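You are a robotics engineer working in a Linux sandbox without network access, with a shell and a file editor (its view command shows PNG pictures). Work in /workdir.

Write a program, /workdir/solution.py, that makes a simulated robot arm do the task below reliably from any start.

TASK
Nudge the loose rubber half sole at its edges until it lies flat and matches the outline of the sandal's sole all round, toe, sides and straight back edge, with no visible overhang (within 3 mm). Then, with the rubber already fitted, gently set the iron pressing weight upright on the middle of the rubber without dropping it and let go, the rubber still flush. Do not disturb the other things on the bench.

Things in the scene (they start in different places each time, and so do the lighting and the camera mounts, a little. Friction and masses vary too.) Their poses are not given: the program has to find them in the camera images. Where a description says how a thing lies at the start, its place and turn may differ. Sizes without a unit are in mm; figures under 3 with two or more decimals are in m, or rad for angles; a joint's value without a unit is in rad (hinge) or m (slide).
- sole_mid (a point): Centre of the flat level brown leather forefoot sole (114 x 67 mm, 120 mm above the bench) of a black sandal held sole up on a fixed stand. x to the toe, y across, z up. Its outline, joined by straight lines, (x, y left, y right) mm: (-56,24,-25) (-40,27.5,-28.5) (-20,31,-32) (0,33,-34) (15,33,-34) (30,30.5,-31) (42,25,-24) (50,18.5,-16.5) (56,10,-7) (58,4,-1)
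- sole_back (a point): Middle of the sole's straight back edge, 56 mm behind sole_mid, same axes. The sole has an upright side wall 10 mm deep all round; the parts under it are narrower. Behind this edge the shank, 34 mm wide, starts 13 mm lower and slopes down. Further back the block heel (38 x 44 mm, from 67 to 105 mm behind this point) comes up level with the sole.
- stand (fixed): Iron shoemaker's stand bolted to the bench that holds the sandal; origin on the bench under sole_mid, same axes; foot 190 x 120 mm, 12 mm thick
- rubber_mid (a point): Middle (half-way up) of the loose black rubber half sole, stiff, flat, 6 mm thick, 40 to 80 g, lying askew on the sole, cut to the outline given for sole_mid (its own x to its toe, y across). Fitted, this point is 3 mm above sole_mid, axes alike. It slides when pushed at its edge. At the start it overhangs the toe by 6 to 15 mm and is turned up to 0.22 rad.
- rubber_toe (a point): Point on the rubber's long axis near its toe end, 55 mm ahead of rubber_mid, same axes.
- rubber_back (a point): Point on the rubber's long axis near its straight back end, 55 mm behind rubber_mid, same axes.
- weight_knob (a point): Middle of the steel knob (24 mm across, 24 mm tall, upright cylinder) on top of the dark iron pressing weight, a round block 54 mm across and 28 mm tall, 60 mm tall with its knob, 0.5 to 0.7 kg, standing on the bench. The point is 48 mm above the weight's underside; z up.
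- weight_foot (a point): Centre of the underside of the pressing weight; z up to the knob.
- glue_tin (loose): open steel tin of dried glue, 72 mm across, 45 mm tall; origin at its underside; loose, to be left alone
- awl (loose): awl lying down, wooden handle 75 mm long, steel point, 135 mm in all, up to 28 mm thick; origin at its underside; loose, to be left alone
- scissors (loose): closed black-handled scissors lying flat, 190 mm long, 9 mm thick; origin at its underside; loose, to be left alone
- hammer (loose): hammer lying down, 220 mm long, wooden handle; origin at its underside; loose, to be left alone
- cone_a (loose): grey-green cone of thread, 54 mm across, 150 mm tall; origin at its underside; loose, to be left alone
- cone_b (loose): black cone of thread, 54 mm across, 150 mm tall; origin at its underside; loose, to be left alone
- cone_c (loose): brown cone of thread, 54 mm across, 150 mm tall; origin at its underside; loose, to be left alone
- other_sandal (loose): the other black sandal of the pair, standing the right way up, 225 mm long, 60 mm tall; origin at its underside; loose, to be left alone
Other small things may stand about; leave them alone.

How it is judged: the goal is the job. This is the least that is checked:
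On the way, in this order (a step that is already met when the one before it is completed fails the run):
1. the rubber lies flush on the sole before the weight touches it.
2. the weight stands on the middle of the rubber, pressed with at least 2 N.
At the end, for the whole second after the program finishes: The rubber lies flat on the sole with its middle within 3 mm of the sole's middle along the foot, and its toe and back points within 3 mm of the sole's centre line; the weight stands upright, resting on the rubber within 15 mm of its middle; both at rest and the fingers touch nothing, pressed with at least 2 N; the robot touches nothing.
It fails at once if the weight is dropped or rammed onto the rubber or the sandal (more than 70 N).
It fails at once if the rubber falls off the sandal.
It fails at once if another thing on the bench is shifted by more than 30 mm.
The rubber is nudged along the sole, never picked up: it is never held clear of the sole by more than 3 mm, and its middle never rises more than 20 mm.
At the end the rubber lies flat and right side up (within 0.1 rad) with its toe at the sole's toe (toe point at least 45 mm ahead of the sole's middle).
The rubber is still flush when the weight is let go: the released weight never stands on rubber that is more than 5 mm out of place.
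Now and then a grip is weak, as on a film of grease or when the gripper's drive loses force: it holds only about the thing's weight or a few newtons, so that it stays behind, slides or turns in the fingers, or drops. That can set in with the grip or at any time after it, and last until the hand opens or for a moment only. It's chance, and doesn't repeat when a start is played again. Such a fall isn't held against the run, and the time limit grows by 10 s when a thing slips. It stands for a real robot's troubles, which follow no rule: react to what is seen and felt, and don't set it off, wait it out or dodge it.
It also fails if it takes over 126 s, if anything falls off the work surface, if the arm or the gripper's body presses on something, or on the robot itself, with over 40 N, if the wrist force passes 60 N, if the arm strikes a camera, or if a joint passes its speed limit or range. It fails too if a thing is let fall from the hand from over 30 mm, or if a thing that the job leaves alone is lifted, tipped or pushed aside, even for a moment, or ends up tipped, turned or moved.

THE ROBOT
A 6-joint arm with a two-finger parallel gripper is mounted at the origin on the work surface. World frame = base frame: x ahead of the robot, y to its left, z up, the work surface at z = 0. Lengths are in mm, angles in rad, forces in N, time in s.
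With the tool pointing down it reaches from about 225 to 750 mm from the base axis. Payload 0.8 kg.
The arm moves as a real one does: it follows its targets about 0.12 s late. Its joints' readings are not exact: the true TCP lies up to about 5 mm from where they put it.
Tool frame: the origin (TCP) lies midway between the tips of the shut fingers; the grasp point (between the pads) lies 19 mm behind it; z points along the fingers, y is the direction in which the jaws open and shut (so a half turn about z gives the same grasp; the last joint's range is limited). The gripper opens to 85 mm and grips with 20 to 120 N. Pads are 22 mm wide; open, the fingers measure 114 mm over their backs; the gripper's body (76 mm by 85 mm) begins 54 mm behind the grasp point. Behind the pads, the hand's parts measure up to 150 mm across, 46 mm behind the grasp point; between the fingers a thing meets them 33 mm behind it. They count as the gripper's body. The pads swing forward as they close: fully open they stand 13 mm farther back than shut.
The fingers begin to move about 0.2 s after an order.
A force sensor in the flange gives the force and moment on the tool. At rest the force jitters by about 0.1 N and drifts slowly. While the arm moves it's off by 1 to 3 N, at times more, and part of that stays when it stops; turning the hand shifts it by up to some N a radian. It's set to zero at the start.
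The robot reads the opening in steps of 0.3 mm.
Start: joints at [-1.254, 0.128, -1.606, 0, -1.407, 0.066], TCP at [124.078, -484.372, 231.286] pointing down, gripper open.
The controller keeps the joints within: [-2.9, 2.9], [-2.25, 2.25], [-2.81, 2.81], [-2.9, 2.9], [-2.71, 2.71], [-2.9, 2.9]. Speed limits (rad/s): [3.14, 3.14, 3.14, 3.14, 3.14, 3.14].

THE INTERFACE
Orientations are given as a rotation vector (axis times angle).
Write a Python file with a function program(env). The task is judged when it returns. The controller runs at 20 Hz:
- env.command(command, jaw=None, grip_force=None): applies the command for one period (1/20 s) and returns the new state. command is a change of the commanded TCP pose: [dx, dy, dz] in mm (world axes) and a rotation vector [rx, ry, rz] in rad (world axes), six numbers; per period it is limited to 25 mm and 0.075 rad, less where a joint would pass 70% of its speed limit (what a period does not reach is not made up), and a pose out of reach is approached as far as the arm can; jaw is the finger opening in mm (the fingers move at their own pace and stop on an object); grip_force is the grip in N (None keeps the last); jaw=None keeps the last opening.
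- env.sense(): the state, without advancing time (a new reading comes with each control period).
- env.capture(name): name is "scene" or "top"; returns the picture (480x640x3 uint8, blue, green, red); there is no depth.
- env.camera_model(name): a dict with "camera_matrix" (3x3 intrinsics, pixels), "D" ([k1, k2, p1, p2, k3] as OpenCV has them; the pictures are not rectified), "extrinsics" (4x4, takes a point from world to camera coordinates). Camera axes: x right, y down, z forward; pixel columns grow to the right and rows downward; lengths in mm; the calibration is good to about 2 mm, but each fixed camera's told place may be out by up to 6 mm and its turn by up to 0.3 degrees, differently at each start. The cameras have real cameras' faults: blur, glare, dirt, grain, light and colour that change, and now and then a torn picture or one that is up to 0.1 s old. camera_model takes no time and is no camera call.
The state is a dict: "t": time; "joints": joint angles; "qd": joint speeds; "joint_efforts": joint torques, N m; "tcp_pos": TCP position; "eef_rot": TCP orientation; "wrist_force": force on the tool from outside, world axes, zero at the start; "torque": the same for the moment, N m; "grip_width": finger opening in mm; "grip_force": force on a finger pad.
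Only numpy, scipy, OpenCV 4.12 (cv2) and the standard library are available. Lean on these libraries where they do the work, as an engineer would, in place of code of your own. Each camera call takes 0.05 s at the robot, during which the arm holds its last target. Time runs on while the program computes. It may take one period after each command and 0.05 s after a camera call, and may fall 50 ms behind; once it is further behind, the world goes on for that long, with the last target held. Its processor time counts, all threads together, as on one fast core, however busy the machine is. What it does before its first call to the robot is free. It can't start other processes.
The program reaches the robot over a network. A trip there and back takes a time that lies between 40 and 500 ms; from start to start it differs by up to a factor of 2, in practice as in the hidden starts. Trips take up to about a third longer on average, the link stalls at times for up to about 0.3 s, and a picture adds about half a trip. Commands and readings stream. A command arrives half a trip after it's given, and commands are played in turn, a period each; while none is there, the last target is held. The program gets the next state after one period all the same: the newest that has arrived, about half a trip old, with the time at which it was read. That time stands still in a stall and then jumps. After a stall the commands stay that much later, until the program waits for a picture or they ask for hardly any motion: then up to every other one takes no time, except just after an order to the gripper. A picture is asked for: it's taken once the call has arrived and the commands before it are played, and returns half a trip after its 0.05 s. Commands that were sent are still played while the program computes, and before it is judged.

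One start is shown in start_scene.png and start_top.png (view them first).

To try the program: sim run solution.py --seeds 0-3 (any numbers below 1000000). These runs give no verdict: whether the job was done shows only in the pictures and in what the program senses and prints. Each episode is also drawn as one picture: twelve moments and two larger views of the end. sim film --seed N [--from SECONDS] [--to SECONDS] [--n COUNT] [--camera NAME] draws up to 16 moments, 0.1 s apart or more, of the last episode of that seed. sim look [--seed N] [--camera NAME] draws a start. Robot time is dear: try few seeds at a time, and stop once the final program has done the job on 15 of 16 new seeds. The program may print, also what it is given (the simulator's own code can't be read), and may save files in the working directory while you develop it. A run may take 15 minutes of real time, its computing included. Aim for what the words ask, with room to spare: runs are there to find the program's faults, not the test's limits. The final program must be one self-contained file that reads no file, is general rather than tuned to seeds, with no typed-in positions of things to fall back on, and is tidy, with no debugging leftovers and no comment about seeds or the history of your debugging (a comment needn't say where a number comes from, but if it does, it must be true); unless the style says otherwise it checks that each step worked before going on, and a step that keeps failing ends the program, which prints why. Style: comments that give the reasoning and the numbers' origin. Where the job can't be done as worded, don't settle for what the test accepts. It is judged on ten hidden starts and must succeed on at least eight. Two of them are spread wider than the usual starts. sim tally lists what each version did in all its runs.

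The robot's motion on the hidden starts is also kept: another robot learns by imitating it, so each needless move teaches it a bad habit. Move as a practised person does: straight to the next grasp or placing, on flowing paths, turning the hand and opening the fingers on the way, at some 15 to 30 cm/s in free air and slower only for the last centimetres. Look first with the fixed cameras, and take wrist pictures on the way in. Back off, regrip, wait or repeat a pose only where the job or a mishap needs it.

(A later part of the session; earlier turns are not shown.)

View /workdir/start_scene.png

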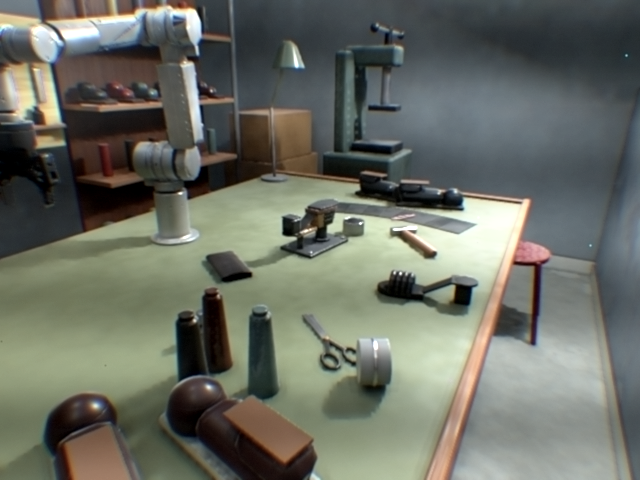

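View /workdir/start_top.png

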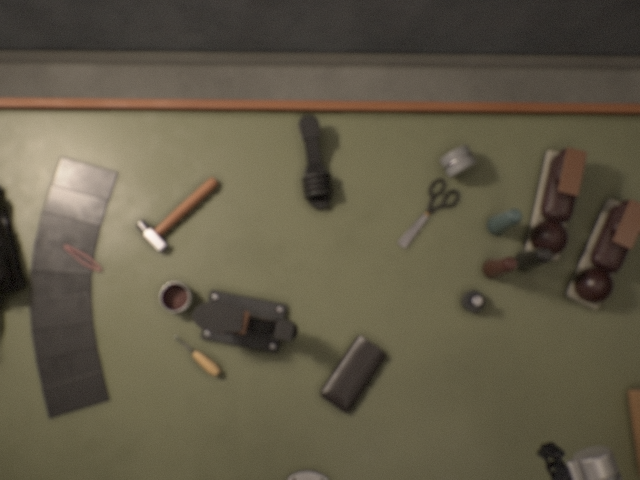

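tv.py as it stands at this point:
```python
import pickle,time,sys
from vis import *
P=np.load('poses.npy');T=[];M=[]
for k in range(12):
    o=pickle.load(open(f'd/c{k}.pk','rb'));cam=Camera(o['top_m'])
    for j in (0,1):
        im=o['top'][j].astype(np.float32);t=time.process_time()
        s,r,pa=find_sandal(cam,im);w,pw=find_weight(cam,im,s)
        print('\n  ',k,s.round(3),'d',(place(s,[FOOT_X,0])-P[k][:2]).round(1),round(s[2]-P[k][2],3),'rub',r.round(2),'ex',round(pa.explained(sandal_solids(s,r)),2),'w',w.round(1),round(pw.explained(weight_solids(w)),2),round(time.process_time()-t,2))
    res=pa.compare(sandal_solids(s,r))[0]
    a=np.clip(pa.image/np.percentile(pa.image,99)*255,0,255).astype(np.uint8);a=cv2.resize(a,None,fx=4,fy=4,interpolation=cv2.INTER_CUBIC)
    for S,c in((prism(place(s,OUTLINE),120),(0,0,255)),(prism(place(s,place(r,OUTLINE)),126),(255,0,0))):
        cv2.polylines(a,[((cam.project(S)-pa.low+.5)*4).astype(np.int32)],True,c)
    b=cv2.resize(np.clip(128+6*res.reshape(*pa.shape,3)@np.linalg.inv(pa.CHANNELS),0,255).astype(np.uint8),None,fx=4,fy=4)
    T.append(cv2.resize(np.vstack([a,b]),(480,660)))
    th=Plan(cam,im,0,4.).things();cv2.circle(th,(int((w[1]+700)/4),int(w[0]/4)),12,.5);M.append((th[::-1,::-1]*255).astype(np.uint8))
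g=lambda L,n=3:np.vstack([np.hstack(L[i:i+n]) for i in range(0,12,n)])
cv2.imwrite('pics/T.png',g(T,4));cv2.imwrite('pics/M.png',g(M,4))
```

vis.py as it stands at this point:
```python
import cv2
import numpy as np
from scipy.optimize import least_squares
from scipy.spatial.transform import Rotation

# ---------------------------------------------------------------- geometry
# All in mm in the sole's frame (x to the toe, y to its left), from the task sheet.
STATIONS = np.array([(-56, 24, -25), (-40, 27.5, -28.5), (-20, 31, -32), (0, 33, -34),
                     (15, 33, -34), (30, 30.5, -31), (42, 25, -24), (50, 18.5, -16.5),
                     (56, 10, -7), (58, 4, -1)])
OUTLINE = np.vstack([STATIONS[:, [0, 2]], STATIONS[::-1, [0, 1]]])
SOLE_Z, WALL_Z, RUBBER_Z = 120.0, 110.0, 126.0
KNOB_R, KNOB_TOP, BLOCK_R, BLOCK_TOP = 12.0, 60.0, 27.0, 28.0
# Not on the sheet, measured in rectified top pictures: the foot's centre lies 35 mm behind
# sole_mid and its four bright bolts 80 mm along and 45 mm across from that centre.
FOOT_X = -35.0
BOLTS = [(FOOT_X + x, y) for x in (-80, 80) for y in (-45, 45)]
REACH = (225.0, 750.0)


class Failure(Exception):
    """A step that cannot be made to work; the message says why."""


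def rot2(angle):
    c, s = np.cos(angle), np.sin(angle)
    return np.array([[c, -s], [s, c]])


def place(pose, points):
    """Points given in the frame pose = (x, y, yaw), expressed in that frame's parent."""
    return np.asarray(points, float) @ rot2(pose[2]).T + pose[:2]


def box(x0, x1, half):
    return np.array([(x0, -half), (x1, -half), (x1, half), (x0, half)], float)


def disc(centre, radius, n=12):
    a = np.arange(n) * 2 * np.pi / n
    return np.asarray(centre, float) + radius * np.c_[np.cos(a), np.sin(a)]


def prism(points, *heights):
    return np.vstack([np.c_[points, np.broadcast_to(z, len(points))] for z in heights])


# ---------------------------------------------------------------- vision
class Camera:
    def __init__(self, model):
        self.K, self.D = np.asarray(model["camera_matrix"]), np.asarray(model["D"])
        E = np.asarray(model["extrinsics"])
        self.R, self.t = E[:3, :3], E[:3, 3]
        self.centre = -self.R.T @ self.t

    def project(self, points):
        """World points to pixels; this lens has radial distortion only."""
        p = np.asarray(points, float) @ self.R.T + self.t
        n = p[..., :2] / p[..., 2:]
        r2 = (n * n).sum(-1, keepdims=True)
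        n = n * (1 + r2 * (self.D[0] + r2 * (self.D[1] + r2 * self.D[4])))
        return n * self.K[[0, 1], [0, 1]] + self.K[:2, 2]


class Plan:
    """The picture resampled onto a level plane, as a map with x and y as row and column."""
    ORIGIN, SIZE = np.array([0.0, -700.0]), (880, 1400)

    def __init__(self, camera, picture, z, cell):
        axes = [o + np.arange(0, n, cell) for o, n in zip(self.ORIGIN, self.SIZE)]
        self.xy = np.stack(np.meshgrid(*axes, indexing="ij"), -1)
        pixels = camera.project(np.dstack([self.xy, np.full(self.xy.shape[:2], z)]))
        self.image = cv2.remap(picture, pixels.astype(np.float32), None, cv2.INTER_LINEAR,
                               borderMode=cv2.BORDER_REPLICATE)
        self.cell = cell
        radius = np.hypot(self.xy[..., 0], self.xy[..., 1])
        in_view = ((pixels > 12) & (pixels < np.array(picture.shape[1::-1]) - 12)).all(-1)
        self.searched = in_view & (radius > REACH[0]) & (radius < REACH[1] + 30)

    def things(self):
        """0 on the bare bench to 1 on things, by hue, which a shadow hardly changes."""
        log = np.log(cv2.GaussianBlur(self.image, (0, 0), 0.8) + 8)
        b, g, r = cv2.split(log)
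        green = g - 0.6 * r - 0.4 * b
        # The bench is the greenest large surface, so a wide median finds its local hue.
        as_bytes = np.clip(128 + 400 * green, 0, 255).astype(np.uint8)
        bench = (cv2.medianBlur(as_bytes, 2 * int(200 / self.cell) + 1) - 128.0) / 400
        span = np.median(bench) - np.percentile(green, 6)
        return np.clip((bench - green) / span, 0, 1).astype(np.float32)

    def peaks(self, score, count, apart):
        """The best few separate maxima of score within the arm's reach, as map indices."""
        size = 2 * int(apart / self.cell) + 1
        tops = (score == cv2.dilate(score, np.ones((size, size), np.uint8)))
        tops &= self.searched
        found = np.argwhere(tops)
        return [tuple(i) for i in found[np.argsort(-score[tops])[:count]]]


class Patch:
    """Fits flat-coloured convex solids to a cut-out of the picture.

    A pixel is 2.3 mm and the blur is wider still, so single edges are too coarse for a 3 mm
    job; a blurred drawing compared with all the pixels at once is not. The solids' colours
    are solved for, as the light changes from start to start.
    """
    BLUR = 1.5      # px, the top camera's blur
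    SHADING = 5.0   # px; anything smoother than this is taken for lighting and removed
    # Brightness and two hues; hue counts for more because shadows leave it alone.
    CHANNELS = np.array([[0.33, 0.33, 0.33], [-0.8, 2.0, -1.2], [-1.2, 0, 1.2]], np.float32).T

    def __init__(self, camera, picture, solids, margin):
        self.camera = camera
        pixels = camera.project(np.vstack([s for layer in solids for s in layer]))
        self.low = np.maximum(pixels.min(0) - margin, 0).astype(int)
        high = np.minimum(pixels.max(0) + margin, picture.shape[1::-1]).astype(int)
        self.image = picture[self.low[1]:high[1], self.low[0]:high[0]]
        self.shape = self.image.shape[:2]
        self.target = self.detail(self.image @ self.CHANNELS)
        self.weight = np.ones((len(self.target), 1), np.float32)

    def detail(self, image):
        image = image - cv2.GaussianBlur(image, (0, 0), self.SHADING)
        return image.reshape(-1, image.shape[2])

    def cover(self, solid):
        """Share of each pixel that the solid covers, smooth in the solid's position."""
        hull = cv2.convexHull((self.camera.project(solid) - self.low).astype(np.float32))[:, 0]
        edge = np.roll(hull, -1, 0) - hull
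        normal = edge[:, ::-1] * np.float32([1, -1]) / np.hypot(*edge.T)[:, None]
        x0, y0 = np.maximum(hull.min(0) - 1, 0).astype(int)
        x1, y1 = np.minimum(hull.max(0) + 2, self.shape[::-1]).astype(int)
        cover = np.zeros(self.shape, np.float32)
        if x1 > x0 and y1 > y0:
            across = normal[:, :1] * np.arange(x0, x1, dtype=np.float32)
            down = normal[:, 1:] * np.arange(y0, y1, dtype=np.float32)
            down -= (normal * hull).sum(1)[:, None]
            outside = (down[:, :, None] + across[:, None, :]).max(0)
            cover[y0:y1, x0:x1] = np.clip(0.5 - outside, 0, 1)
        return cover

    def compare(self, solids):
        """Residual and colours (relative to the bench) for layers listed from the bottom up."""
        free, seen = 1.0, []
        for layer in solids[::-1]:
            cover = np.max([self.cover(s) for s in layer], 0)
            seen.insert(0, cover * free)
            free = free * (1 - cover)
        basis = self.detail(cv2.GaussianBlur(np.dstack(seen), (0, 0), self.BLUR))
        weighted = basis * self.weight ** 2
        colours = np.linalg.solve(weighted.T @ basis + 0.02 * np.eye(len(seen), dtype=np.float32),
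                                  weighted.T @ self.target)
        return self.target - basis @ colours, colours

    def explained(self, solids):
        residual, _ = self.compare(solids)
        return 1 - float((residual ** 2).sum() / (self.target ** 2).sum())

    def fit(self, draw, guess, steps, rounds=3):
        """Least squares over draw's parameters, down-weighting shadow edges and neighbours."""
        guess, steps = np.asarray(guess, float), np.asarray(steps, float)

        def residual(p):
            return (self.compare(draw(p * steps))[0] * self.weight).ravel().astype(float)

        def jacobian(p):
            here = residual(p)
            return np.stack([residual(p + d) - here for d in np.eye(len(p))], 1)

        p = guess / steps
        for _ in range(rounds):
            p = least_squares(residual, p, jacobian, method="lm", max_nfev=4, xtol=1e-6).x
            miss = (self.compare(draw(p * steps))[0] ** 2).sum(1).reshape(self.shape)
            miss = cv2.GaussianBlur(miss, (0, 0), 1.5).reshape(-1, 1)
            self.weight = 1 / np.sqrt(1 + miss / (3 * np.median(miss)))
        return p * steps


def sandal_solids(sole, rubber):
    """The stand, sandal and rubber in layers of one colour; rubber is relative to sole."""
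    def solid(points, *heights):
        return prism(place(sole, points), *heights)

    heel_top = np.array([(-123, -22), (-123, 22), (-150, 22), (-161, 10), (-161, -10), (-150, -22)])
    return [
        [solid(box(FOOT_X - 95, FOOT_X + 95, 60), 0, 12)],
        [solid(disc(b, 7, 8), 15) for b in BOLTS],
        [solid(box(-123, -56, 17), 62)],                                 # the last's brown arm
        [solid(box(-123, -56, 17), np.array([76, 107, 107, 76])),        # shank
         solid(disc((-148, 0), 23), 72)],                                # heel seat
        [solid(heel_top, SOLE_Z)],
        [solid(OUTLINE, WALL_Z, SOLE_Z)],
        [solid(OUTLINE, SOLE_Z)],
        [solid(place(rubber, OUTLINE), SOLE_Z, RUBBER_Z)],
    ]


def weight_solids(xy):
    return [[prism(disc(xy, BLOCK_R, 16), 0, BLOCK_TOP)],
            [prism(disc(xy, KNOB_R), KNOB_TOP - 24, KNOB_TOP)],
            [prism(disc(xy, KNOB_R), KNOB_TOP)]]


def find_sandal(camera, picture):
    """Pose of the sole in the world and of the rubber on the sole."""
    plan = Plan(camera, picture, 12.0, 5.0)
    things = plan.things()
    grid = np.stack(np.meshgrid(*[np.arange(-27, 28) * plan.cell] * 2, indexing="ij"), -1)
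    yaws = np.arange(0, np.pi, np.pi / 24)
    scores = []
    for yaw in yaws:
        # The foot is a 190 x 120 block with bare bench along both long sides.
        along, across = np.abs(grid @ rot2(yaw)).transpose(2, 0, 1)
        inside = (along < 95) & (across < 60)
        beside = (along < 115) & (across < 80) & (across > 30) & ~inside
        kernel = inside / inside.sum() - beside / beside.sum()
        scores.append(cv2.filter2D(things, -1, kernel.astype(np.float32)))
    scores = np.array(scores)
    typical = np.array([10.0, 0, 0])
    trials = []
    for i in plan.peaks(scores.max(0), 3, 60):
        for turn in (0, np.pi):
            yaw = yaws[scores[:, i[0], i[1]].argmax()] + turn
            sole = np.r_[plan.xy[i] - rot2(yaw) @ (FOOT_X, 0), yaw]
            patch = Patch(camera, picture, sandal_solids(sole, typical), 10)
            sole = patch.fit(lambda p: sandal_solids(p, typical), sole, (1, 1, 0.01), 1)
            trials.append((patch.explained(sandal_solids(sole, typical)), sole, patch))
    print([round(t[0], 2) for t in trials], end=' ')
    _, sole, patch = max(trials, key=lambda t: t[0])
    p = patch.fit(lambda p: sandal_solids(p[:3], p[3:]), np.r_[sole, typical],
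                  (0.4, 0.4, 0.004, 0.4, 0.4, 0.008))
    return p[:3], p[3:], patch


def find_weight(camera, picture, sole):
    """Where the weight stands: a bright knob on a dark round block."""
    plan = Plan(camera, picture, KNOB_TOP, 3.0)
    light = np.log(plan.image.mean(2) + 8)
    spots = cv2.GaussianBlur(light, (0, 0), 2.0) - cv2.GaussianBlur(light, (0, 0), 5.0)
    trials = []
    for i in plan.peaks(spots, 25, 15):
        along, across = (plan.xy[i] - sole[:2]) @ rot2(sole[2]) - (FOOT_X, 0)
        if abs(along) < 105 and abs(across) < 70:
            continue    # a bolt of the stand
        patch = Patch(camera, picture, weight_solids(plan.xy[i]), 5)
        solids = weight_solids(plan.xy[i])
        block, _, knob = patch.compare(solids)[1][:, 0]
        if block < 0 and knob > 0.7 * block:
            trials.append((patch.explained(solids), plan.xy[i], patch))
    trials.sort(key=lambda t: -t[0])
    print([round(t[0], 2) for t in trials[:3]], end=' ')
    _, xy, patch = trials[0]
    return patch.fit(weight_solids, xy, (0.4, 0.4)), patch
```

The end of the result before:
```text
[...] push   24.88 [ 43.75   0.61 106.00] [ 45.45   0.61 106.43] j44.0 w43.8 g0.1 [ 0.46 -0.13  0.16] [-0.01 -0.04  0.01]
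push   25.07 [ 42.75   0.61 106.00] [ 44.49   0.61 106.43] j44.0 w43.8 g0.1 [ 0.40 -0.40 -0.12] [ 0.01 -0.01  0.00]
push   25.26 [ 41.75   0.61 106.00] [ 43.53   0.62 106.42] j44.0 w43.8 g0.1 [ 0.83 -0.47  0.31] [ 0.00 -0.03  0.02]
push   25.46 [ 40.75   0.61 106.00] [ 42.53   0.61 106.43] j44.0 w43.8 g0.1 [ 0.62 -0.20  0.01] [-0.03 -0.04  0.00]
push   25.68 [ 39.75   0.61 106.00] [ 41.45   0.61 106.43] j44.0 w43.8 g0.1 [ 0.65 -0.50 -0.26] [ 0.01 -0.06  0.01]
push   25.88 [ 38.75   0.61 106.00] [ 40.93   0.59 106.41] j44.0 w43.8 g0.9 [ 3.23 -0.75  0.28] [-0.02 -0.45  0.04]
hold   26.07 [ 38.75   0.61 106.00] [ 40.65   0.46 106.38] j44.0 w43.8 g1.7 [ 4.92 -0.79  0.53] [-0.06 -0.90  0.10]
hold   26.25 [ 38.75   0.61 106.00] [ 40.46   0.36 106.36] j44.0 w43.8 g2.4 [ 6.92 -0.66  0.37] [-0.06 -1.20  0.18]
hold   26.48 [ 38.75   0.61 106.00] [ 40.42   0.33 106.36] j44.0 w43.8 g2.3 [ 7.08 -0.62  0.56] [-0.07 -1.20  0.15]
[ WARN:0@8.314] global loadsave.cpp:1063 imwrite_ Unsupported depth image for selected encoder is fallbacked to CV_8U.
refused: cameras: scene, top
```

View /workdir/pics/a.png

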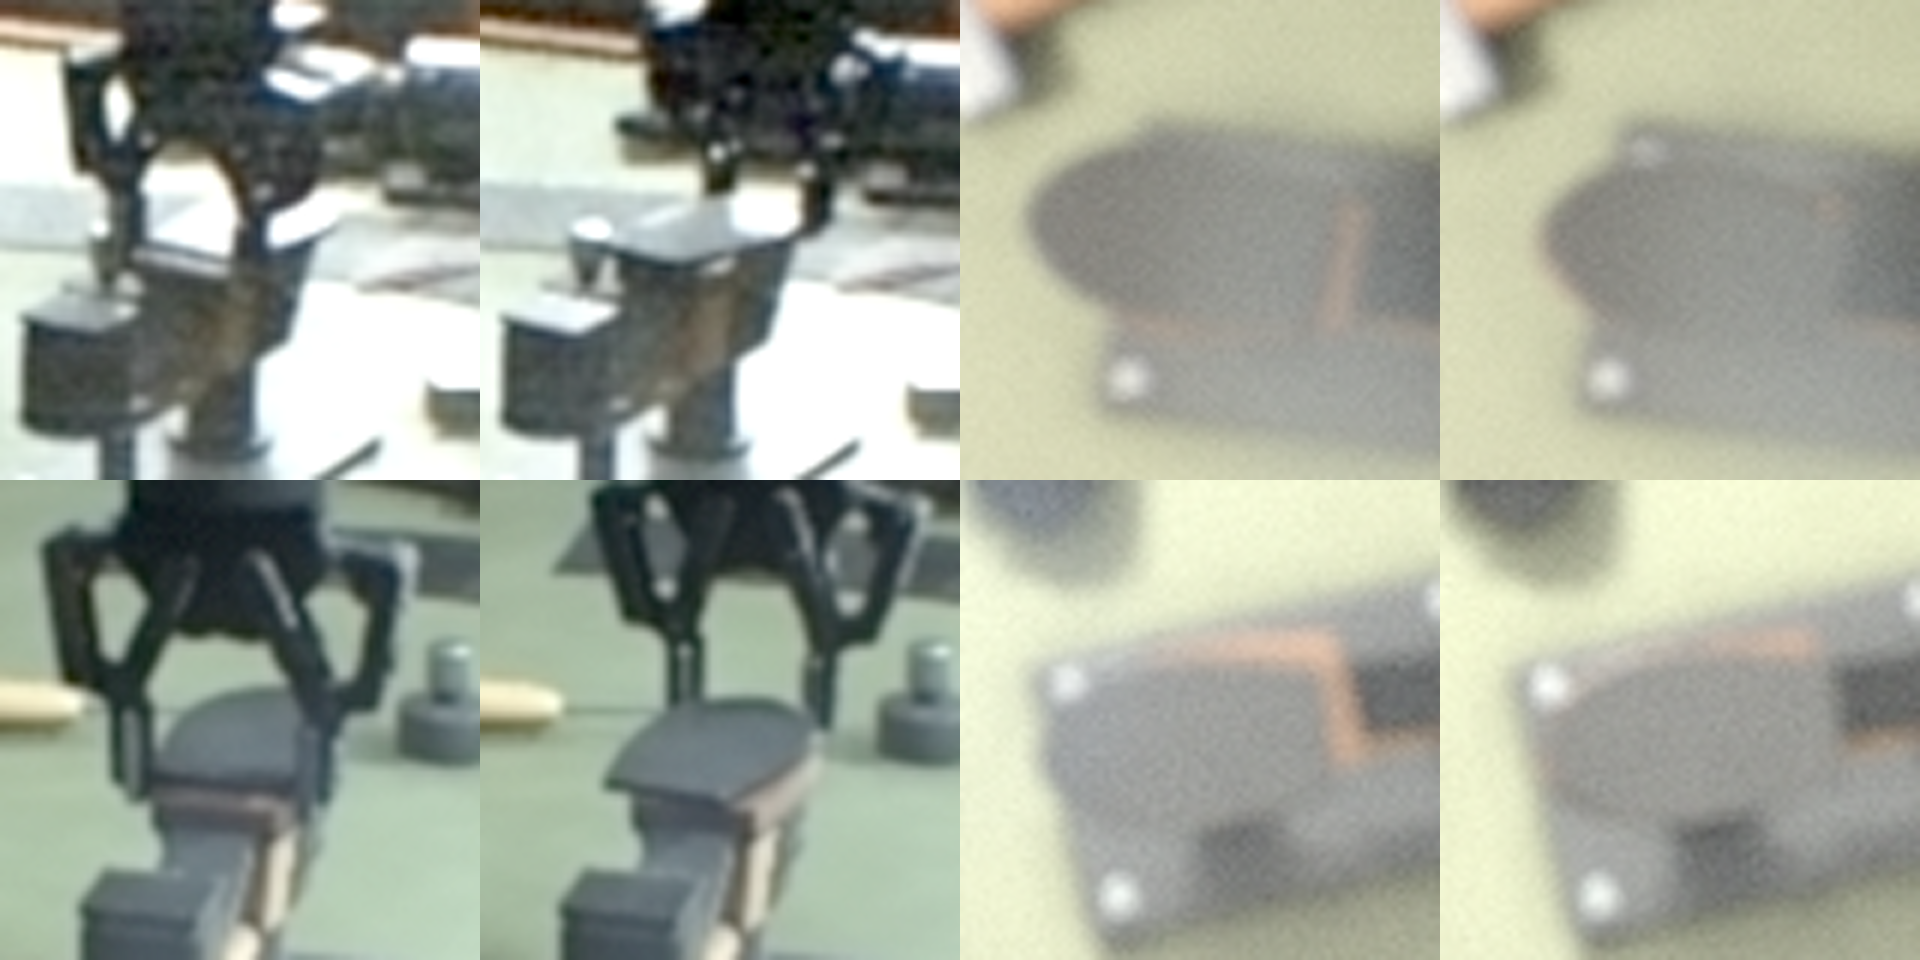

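```bash
cd /workdir; cat > b.py <<'E'
import pickle
from vis import *
T=[];S=[]
for k in range(12):
    o=pickle.load(open(f'd/c{k}.pk','rb'));cam=Camera(o['top_m']);im=o['top'][0]
    v,u=np.meshgrid(np.arange(100,-100,-1/3),np.arange(110,-10,-1/3))
    px=cam.project(np.dstack([u,v,u*0+10])).astype(np.float32);a=cv2.remap(im,px,None,cv2.INTER_CUBIC)
    cv2.circle(a,(300,330),75*3,(0,0,255));cv2.line(a,(300,0),(300,360),(0,0,255));T.append(a)
    cam=Camera(o['scene_m']);c=cam.project([0,0,30]);x,y=c.astype(int);a=cv2.resize(o['scene'][0][y-30:y+30,x-40:x+40],None,fx=6,fy=6,interpolation=cv2.INTER_CUBIC)
    cv2.polylines(a,[((cam.project(prism(disc((0,0),75,40),10))-[x-40,y-30]+.5)*6).astype(np.int32)],True,(0,0,255));S.append(a)
g=lambda L,n=3:np.vstack([np.hstack(L[i:i+n]) for i in range(0,12,n)])
cv2.imwrite('pics/T.png',g(T));cv2.imwrite('pics/S.png',g(S))
E
python3 b.py
```

View /workdir/pics/T.png

View /workdir/pics/S.png

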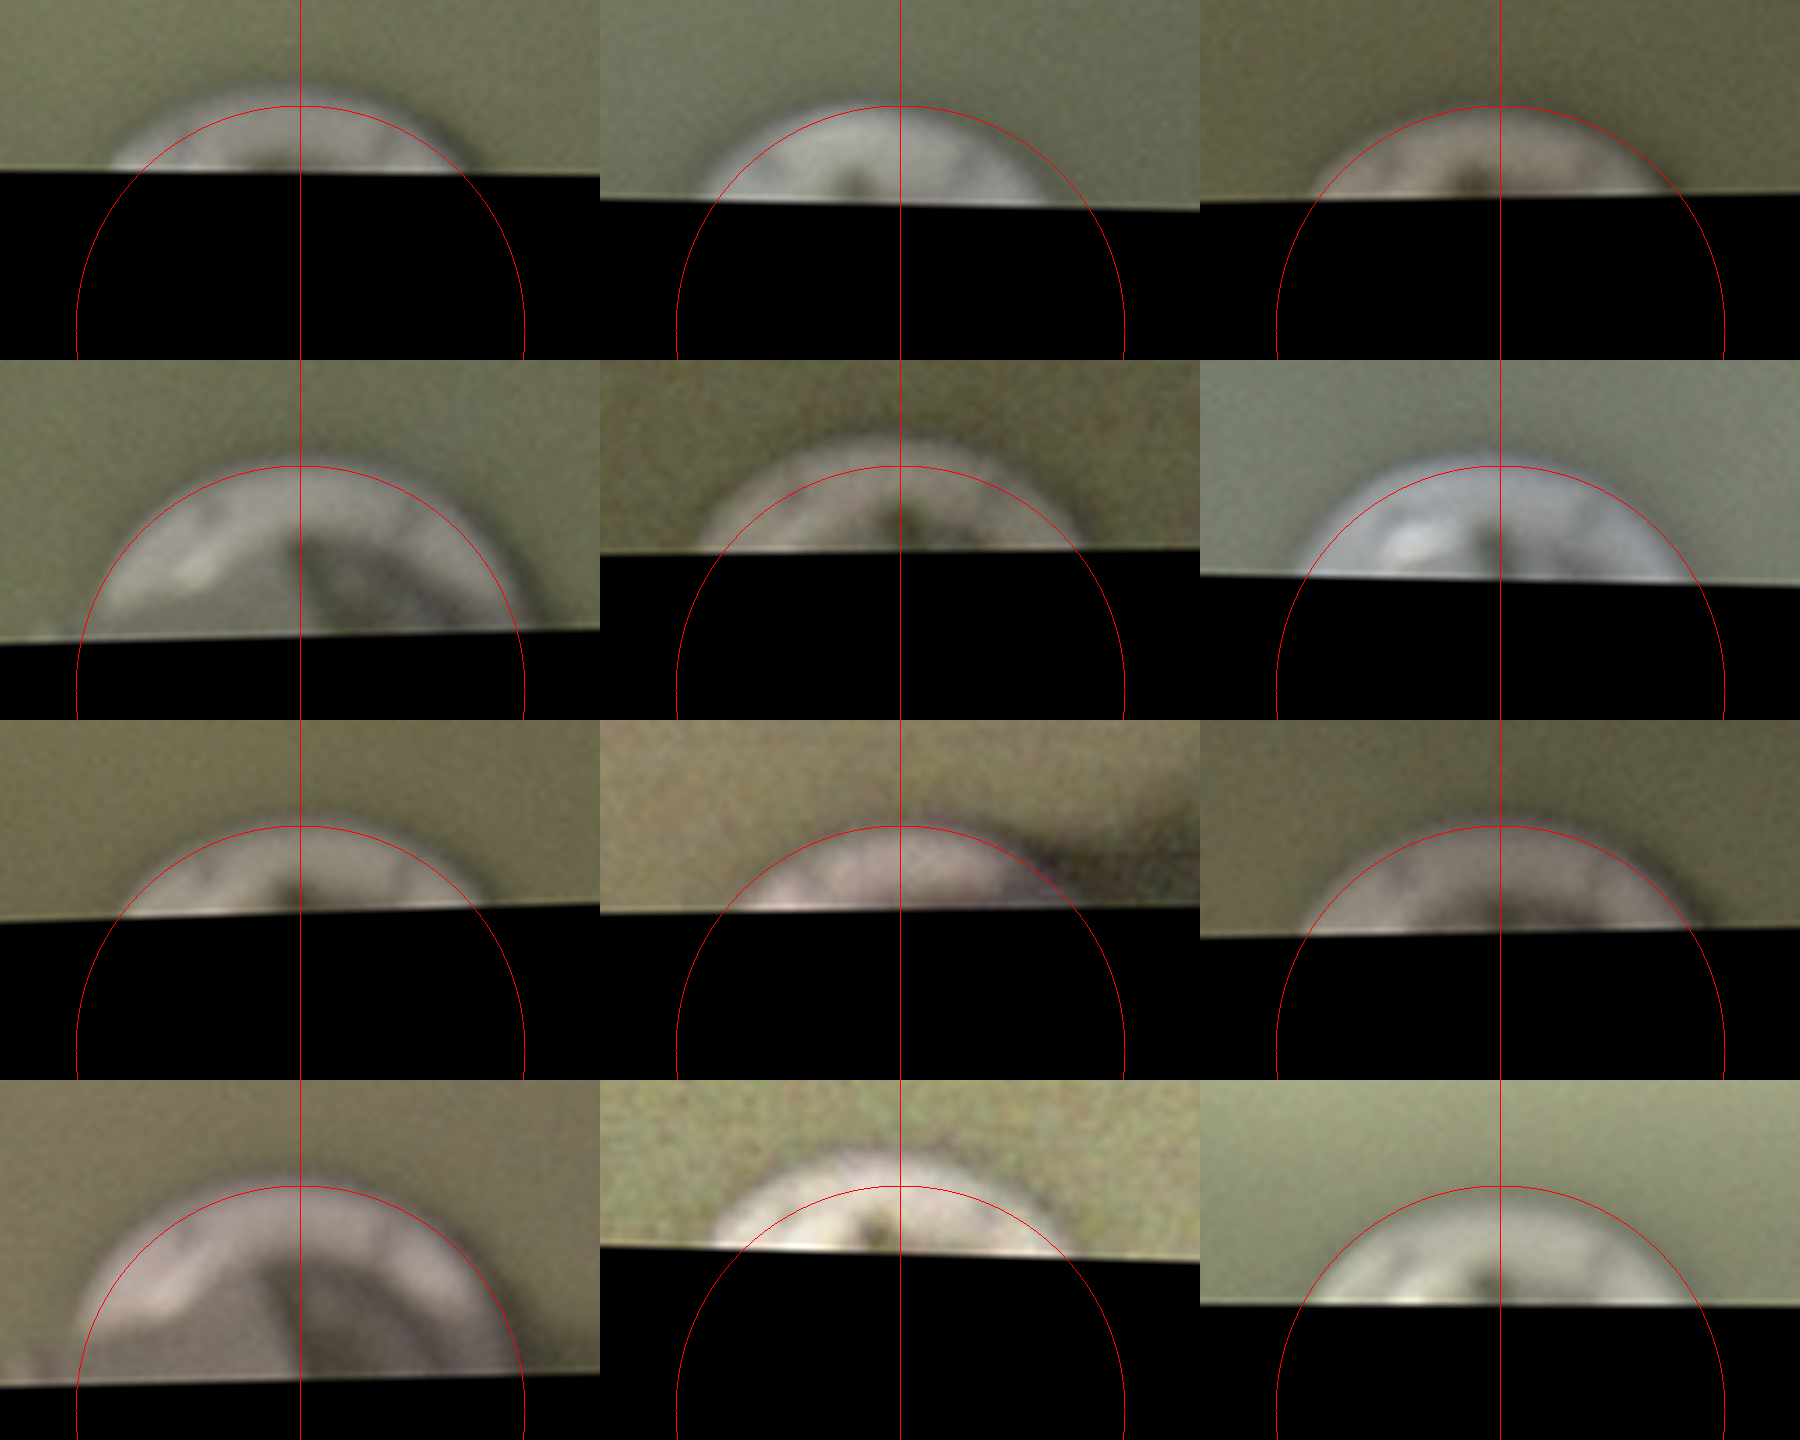

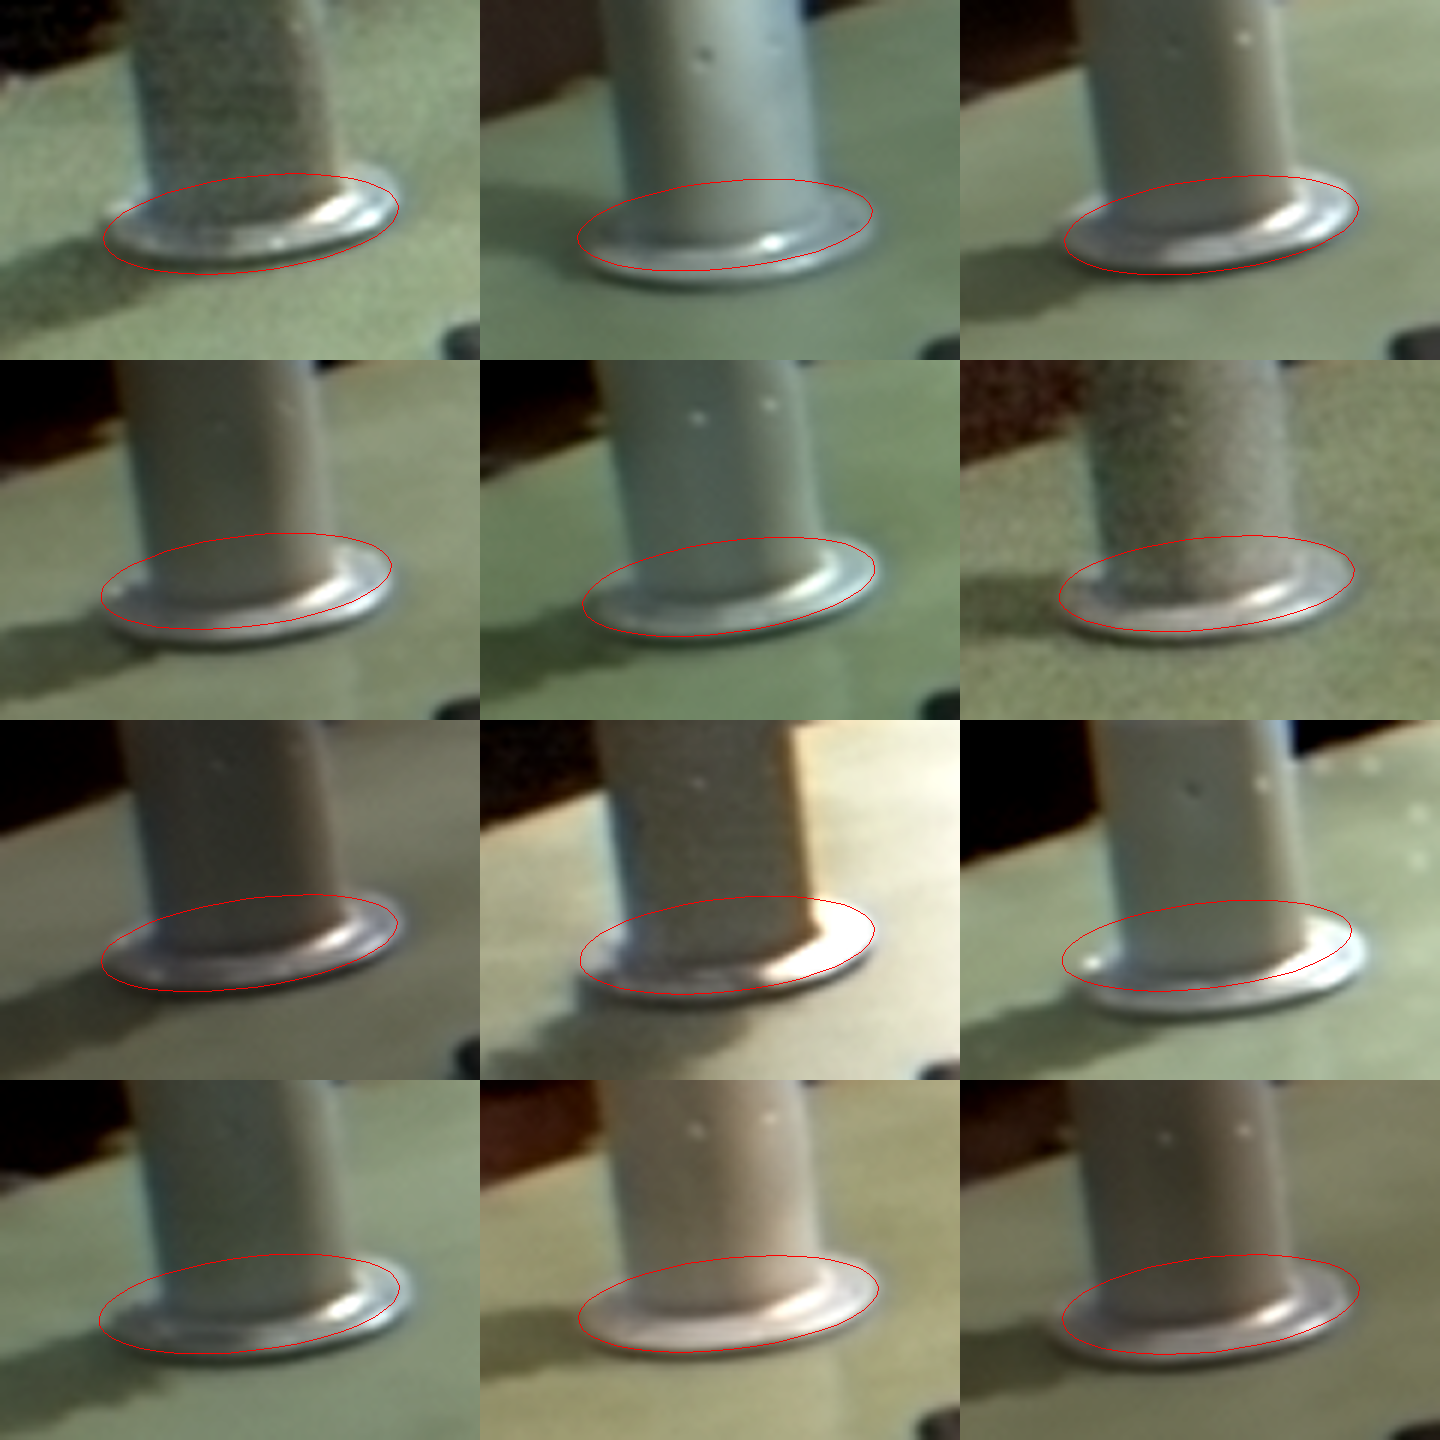

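```bash
cd /workdir; python3 - <<'E'
s=open('vis.py').read()
s=s.replace("""    BLUR = 1.5      # px, the top camera's blur
""","""    SMOOTH = 0.8    # px, applied against grain
    BLUR = 1.75     # px, the top camera's blur together with that smoothing
""").replace("self.target = self.detail(self.image @ self.CHANNELS)","self.target = self.detail(cv2.GaussianBlur(self.image, (0, 0), self.SMOOTH) @ self.CHANNELS)")
s=s.replace("""        [solid(box(FOOT_X - 95, FOOT_X + 95, 60), 0, 12)],
        [solid(disc(b, 7, 8), 15) for b in BOLTS],
""","""        # The foot's own shadow, on whichever sides it falls, would otherwise pull the fit.
        *[[solid(foot + shift, 0)] for shift in ((-7, 0), (7, 0), (0, -7), (0, 7))],
        [solid(foot, 0, 12)],
        *[[solid(disc(bolt, 7, 8), 15)] for bolt in BOLTS],
""").replace("    heel_top = np","    foot = box(FOOT_X - 95, FOOT_X + 95, 60)\n    heel_top = np")
s=s.replace("        [solid(heel_top, SOLE_Z)],\n","        [solid(heel_top, 76, SOLE_Z)],\n        [solid(heel_top, SOLE_Z)],\n")
s=s.replace("""        [solid(place(rubber, OUTLINE), SOLE_Z, RUBBER_Z)],
""","""        [solid(place(rubber, OUTLINE), SOLE_Z, RUBBER_Z)],
""")
s+='''

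def base_solids(xy, r=77.5):
    return [[prism(disc(xy, r, 48), 0, 10)], [prism(disc(xy, 52, 24), 10, 60)]]
'''
open('vis.py','w').write(s)
E
OMP_NUM_THREADS=1 OPENBLAS_NUM_THREADS=1 python3 tv.py | awk 'NR%4==1||NR%4==2'; cat > b2.py <<'E'
import pickle
from vis import *
ref=None
for k in range(12):
    o=pickle.load(open(f'd/c{k}.pk','rb'));cam=Camera(o['top_m']);im=o['top'][0].astype(np.float32)
    g=[cv2.GaussianBlur(i.mean(2),(0,0),2) for i in o['top']];g=[i/i.mean() for i in g];m=np.median(g,0)
    pa=Patch(cam,im,base_solids((0,0)),12);b=pa.fit(base_solids,(0.1,.1),(.4,.4));ex=pa.explained(base_solids(b))
    pa=Patch(cam,im,base_solids((0,0)),12);b3=pa.fit(lambda p:base_solids(p[:2],p[2]),(0.1,.1,77),(.4,.4,.4))
    # offline check only: fixed decor on either side of the bench
    pl=Plan(cam,im,0,2.);L=cv2.GaussianBlur(pl.image[...,2]-pl.image[...,1],(0,0),1.5);L-=cv2.GaussianBlur(L,(0,0),8)
    A=L[230:310,620:690]
    if ref is None:ref=A[10:-10,10:-10]
    r=cv2.resize(cv2.matchTemplate(A,ref,cv2.TM_CCOEFF_NORMED),None,fx=8,fy=8,interpolation=cv2.INTER_CUBIC);sh=(np.array(np.unravel_index(r.argmax(),r.shape))-83.5)/4
    print(k,b.round(1),round(ex,2),b3.round(1),'decor',sh.round(1),'diff',(sh-b).round(1),'tear',[round(float(np.abs(i-m).max()),2) for i in g])
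E
python3 b2.py
```

```text
[0.14, 0.21, 0.54, 0.25, 0.05, 0.04] [0.81, 0.48, 0.31] 
   0 [583.16  230.285   1.432] d [ 0.3 -0.7] 0.002 rub [ 9.83 -3.77 -0.06] ex 0.57 w [444.1 397.7] 0.81 3.91
[0.61, 0.24, 0.17, 0.2, 0.13, 0.1] [0.71, 0.38, 0.3] 
   1 [614.055 -71.771   1.771] d [-1.6 -1.2] -0.004 rub [ 8.77  5.15 -0.15] ex 0.69 w [568.2 279.3] 0.75 2.63
[0.69, 0.26, 0.12, 0.26, 0.12, 0.13] [0.82, 0.35, 0.34] 
   2 [636.952 136.003   1.21 ] d [-0.4 -0.4] 0.006 rub [ 9.07 -2.71 -0.12] ex 0.73 w [ 521.4 -309.1] 0.87 2.99
[0.66, 0.32, 0.11, 0.25, 0.16, 0.24] [0.81, 0.42, 0.28] 
   3 [561.9    91.128   1.196] d [0.3 0.5] 0.01 rub [ 7.73 -7.38 -0.12] ex 0.82 w [536.4 436.7] 0.81 2.73
[0.5, 0.24, 0.09, 0.17, 0.17, 0.23] [0.76, 0.26, 0.25] 
   4 [627.966  79.615   1.226] d [-0.5 -0.5] 0.016 rub [ 9.18  2.79 -0.2 ] ex 0.55 w [490.9 374.3] 0.78 2.61
[0.59, 0.29, 0.13, 0.1, 0.22, 0.17] [0.76, 0.42, 0.37] 
   5 [569.611 174.185   1.372] d [-0.7  0.1] -0.001 rub [ 5.81  0.72 -0.23] ex 0.68 w [443.  410.5] 0.75 2.49
[0.64, 0.24, 0.18, 0.21, 0.05, 0.06] [0.72, 0.3, 0.24] 
   6 [618.832 126.477   1.28 ] d [ 0.  -0.3] 0.0 rub [7.65 5.   0.16] ex 0.73 w [505.6 247.5] 0.74 2.28
[0.66, 0.32, 0.11, 0.08, 0.26, 0.16] [0.76, 0.34, 0.31] 
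   7 [505.721 143.639   1.461] d [0.1 0.2] -0.002 rub [11.86  0.21 -0.05] ex 0.66 w [523.5 413.3] 0.78 2.45
[0.45, 0.18, 0.09, 0.04, 0.14, 0.13] [0.77, 0.32, 0.3] 
   8 [587.251 234.599   1.778] d [ 0.7 -0. ] 0.0 rub [10.59 -1.6  -0.04] ex 0.45 w [429.8 299.9] 0.78 3.01
[0.69, 0.33, 0.22, 0.16, 0.13, 0.14] [0.75, 0.31, 0.3] 
   9 [425.658 123.398   1.688] d [-0.   0.1] 0.001 rub [ 8.93  0.67 -0.02] ex 0.69 w [371.7 260.5] 0.75 2.52
[0.4, 0.17, 0.08, 0.21, 0.07, 0.11] [0.78, 0.33, 0.32] 
   10 [662.193 -49.949   1.769] d [-0.3 -1.1] 0.005 rub [10.17  6.5   0.17] ex 0.43 w [512.3 292.1] 0.82 2.56
[0.39, 0.24, 0.24, 0.27, 0.16, 0.21] [0.87, 0.46, 0.35] 
   11 [498.251 167.746   1.176] d [ 0.2 -0.2] 0.003 rub [11.62  6.64 -0.14] ex 0.45 w [ 499.2 -388.5] 0.89 2.72
0 [-0.5  5.9] 0.6 [ 4.6  6.5 73.4] decor [0.9 1.1] diff [ 1.3 -4.8] tear [0.01, 0.01, 0.01, 0.01]
1 [-7.2 11.5] 0.74 [-1.  10.8 71.7] decor [-10.9   8.6] diff [-3.7 -2.9] tear [0.01, 0.01, 0.01, 0.01]
2 [-5.9  4.9] 0.66 [-3.9  5.2 74.2] decor [-6.9 -3.1] diff [-1. -8.] tear [0.02, 0.02, 0.02, 0.02]
3 [-4. -2.] 0.56 [ 0.3 -2.5 73.8] decor [-5.1 -6.6] diff [-1.1 -4.6] tear [0.03, 0.02, 0.03, 0.02]
4 [3.  3.1] 0.63 [ 6.8  2.9 74.2] decor [3.1 1.1] diff [ 0.1 -2. ] tear [0.06, 0.07, 0.08, 0.08]
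5 [-3.2  4.9] 0.61 [ 2.2  4.4 72.9] decor [-4.6 -3.4] diff [-1.4 -8.3] tear [0.01, 0.01, 0.01, 0.01]
6 [-3.7 -1.3] 0.7 [-0.7 -1.9 74.2] decor [-6.9 -3.1] diff [-3.2 -1.8] tear [0.02, 0.02, 0.01, 0.02]
7 [-3.1 -5.4] 0.34 [ 1.8 -3.9 68.8] decor [-1.1  7.1] diff [ 2.  12.6] tear [0.08, 0.09, 0.09, 0.12]
8 [-4.7  1.3] 0.67 [ 0.8  0.5 72.6] decor [-3.1 -3.1] diff [ 1.5 -4.4] tear [0.08, 0.27, 0.11, 0.13]
9 [-4.   4.7] 0.5 [ 1.3  3.7 72.7] decor [-2.9  0.6] diff [ 1.1 -4.1] tear [0.02, 0.02, 0.02, 0.02]
10 [3.5 6.1] 0.61 [ 5.1  5.8 76.1] decor [9.1 8.6] diff [5.6 2.5] tear [0.06, 0.07, 0.05, 0.05]
11 [-11.6   1.2] 0.65 [-7.2  0.6 73.6] decor [-15.1  -4.9] diff [-3.6 -6.1] tear [0.06, 0.19, 0.2, 0.06]
```

```bash
cd /workdir; cat > b3.py <<'E'
import pickle
from vis import *
dec=np.array([[.9,1.1],[-10.9,8.6],[-6.9,-3.1],[-5.1,-6.6],[3.1,1.1],[-4.6,-3.4],[-6.9,-3.1],[-1.1,7.1],[-3.1,-3.1],[-2.9,.6],[9.1,8.6],[-15.1,-4.9]]);dec-=dec.mean(0)
for name in('hue','log'):
  B=[]
  for k in range(12):
    o=pickle.load(open(f'd/c{k}.pk','rb'));cam=Camera(o['top_m']);im=o['top'][0].astype(np.float32)
    im=100*(im+5)/(im.mean(2,keepdims=True)+5) if name=='hue' else 100*(im+5)/(im.mean(2,keepdims=True)+5)**.8/2.5
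    pa=Patch(cam,im,base_solids((0,0)),12);b3=pa.fit(lambda p:base_solids(p[:2],p[2]),(0.1,.1,77),(.4,.4,.4))
    pa=Patch(cam,im,base_solids((0,0)),12);b=pa.fit(lambda p:base_solids(p,76),(0.1,.1),(.4,.4));ex=pa.explained(base_solids(b,76));B.append(b)
    print(k,b.round(1),round(ex,2),b3.round(1),(b-dec[k]).round(1))
  print(np.mean(B,0),(B-dec).std(0),dec.std(0))
R=[]
for k in(8,11):
    o=pickle.load(open(f'd/c{k}.pk','rb'));t=[i.astype(float) for i in o['top']]
    R.append(np.hstack([np.clip(128+4*(t[i]-t[0]),0,255) for i in(1,2,3)]))
cv2.imwrite('pics/a.png',np.vstack(R).astype(np.uint8))
E
python3 b3.py
```

View /workdir/pics/a.png

```text
0 [5.8 4.3] 0.93 [ 2.6  4.7 78.9] [1.3 3.4]
1 [-0.5 10.9] 0.9 [ 3.4 11.  72.6] [6.7 2.6]
2 [-1.2  3.9] 0.88 [-0.5  3.9 75.4] [2.1 7.2]
3 [ 2.7 -3.2] 0.71 [-1.4 -2.9 79.4] [4.2 3.6]
4 [9.6 1.5] 0.54 [ 8.7  1.6 76.7] [2.9 0.7]
5 [3.4 4.2] 0.86 [ 4.1  4.1 75.4] [4.3 7.9]
6 [ 1.9 -2.3] 0.9 [-1.5 -2.2 79.1] [5.1 1. ]
7 [ 0.2 -5. ] 0.44 [ 3.6 -4.8 73. ] [ -2.4 -11.8]
8 [ 1.9 -0.4] 0.86 [-1.6 -0.3 79.2] [1.4 3. ]
9 [2.5 3. ] 0.68 [-1.9  3.8 79.8] [1.8 2.6]
10 [11.4  4.4] 0.42 [11.3  4.3 76. ] [-1.4 -4. ]
11 [-4.9 -0.4] 0.82 [-7.4 -0.  78.3] [6.6 4.8]
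[2.72496783 1.74317129] [2.7342093  5.04512676] [6.08264265 5.06926331]
0 [5.8 4.4] 0.87 [ 3.8  4.7 77.9] [1.3 3.5]
1 [-0.8 10.8] 0.83 [ 2.  10.9 73.5] [6.4 2.5]
2 [-1.3  3.8] 0.83 [-1.6  3.7 76.3] [2.  7.1]
3 [ 2.5 -3.2] 0.66 [-0.5 -3.1 78.5] [3.9 3.7]
4 [9.5 1.5] 0.52 [ 8.   1.5 77.3] [2.8 0.6]
5 [3.  4.1] 0.79 [ 4.   4.1 75.1] [3.9 7.8]
6 [ 1.9 -2.2] 0.85 [-0.8 -2.3 78.4] [5.2 1.1]
7 [ 0.3 -5. ] 0.43 [ 3.1 -4.9 73.5] [ -2.3 -11.9]
8 [ 1.9 -0.3] 0.8 [-0.5 -0.4 78.1] [1.3 3. ]
9 [2.4 3.1] 0.63 [-0.7  3.5 78.8] [1.7 2.7]
10 [11.2  4.2] 0.41 [10.1  4.3 76.9] [-1.5 -4.1]
11 [-5.1 -0.3] 0.71 [-7.6 -0.2 78.2] [6.4 4.8]
[2.58664941 1.73529553] [2.64933535 5.05552023] [6.08264265 5.06926331]
```

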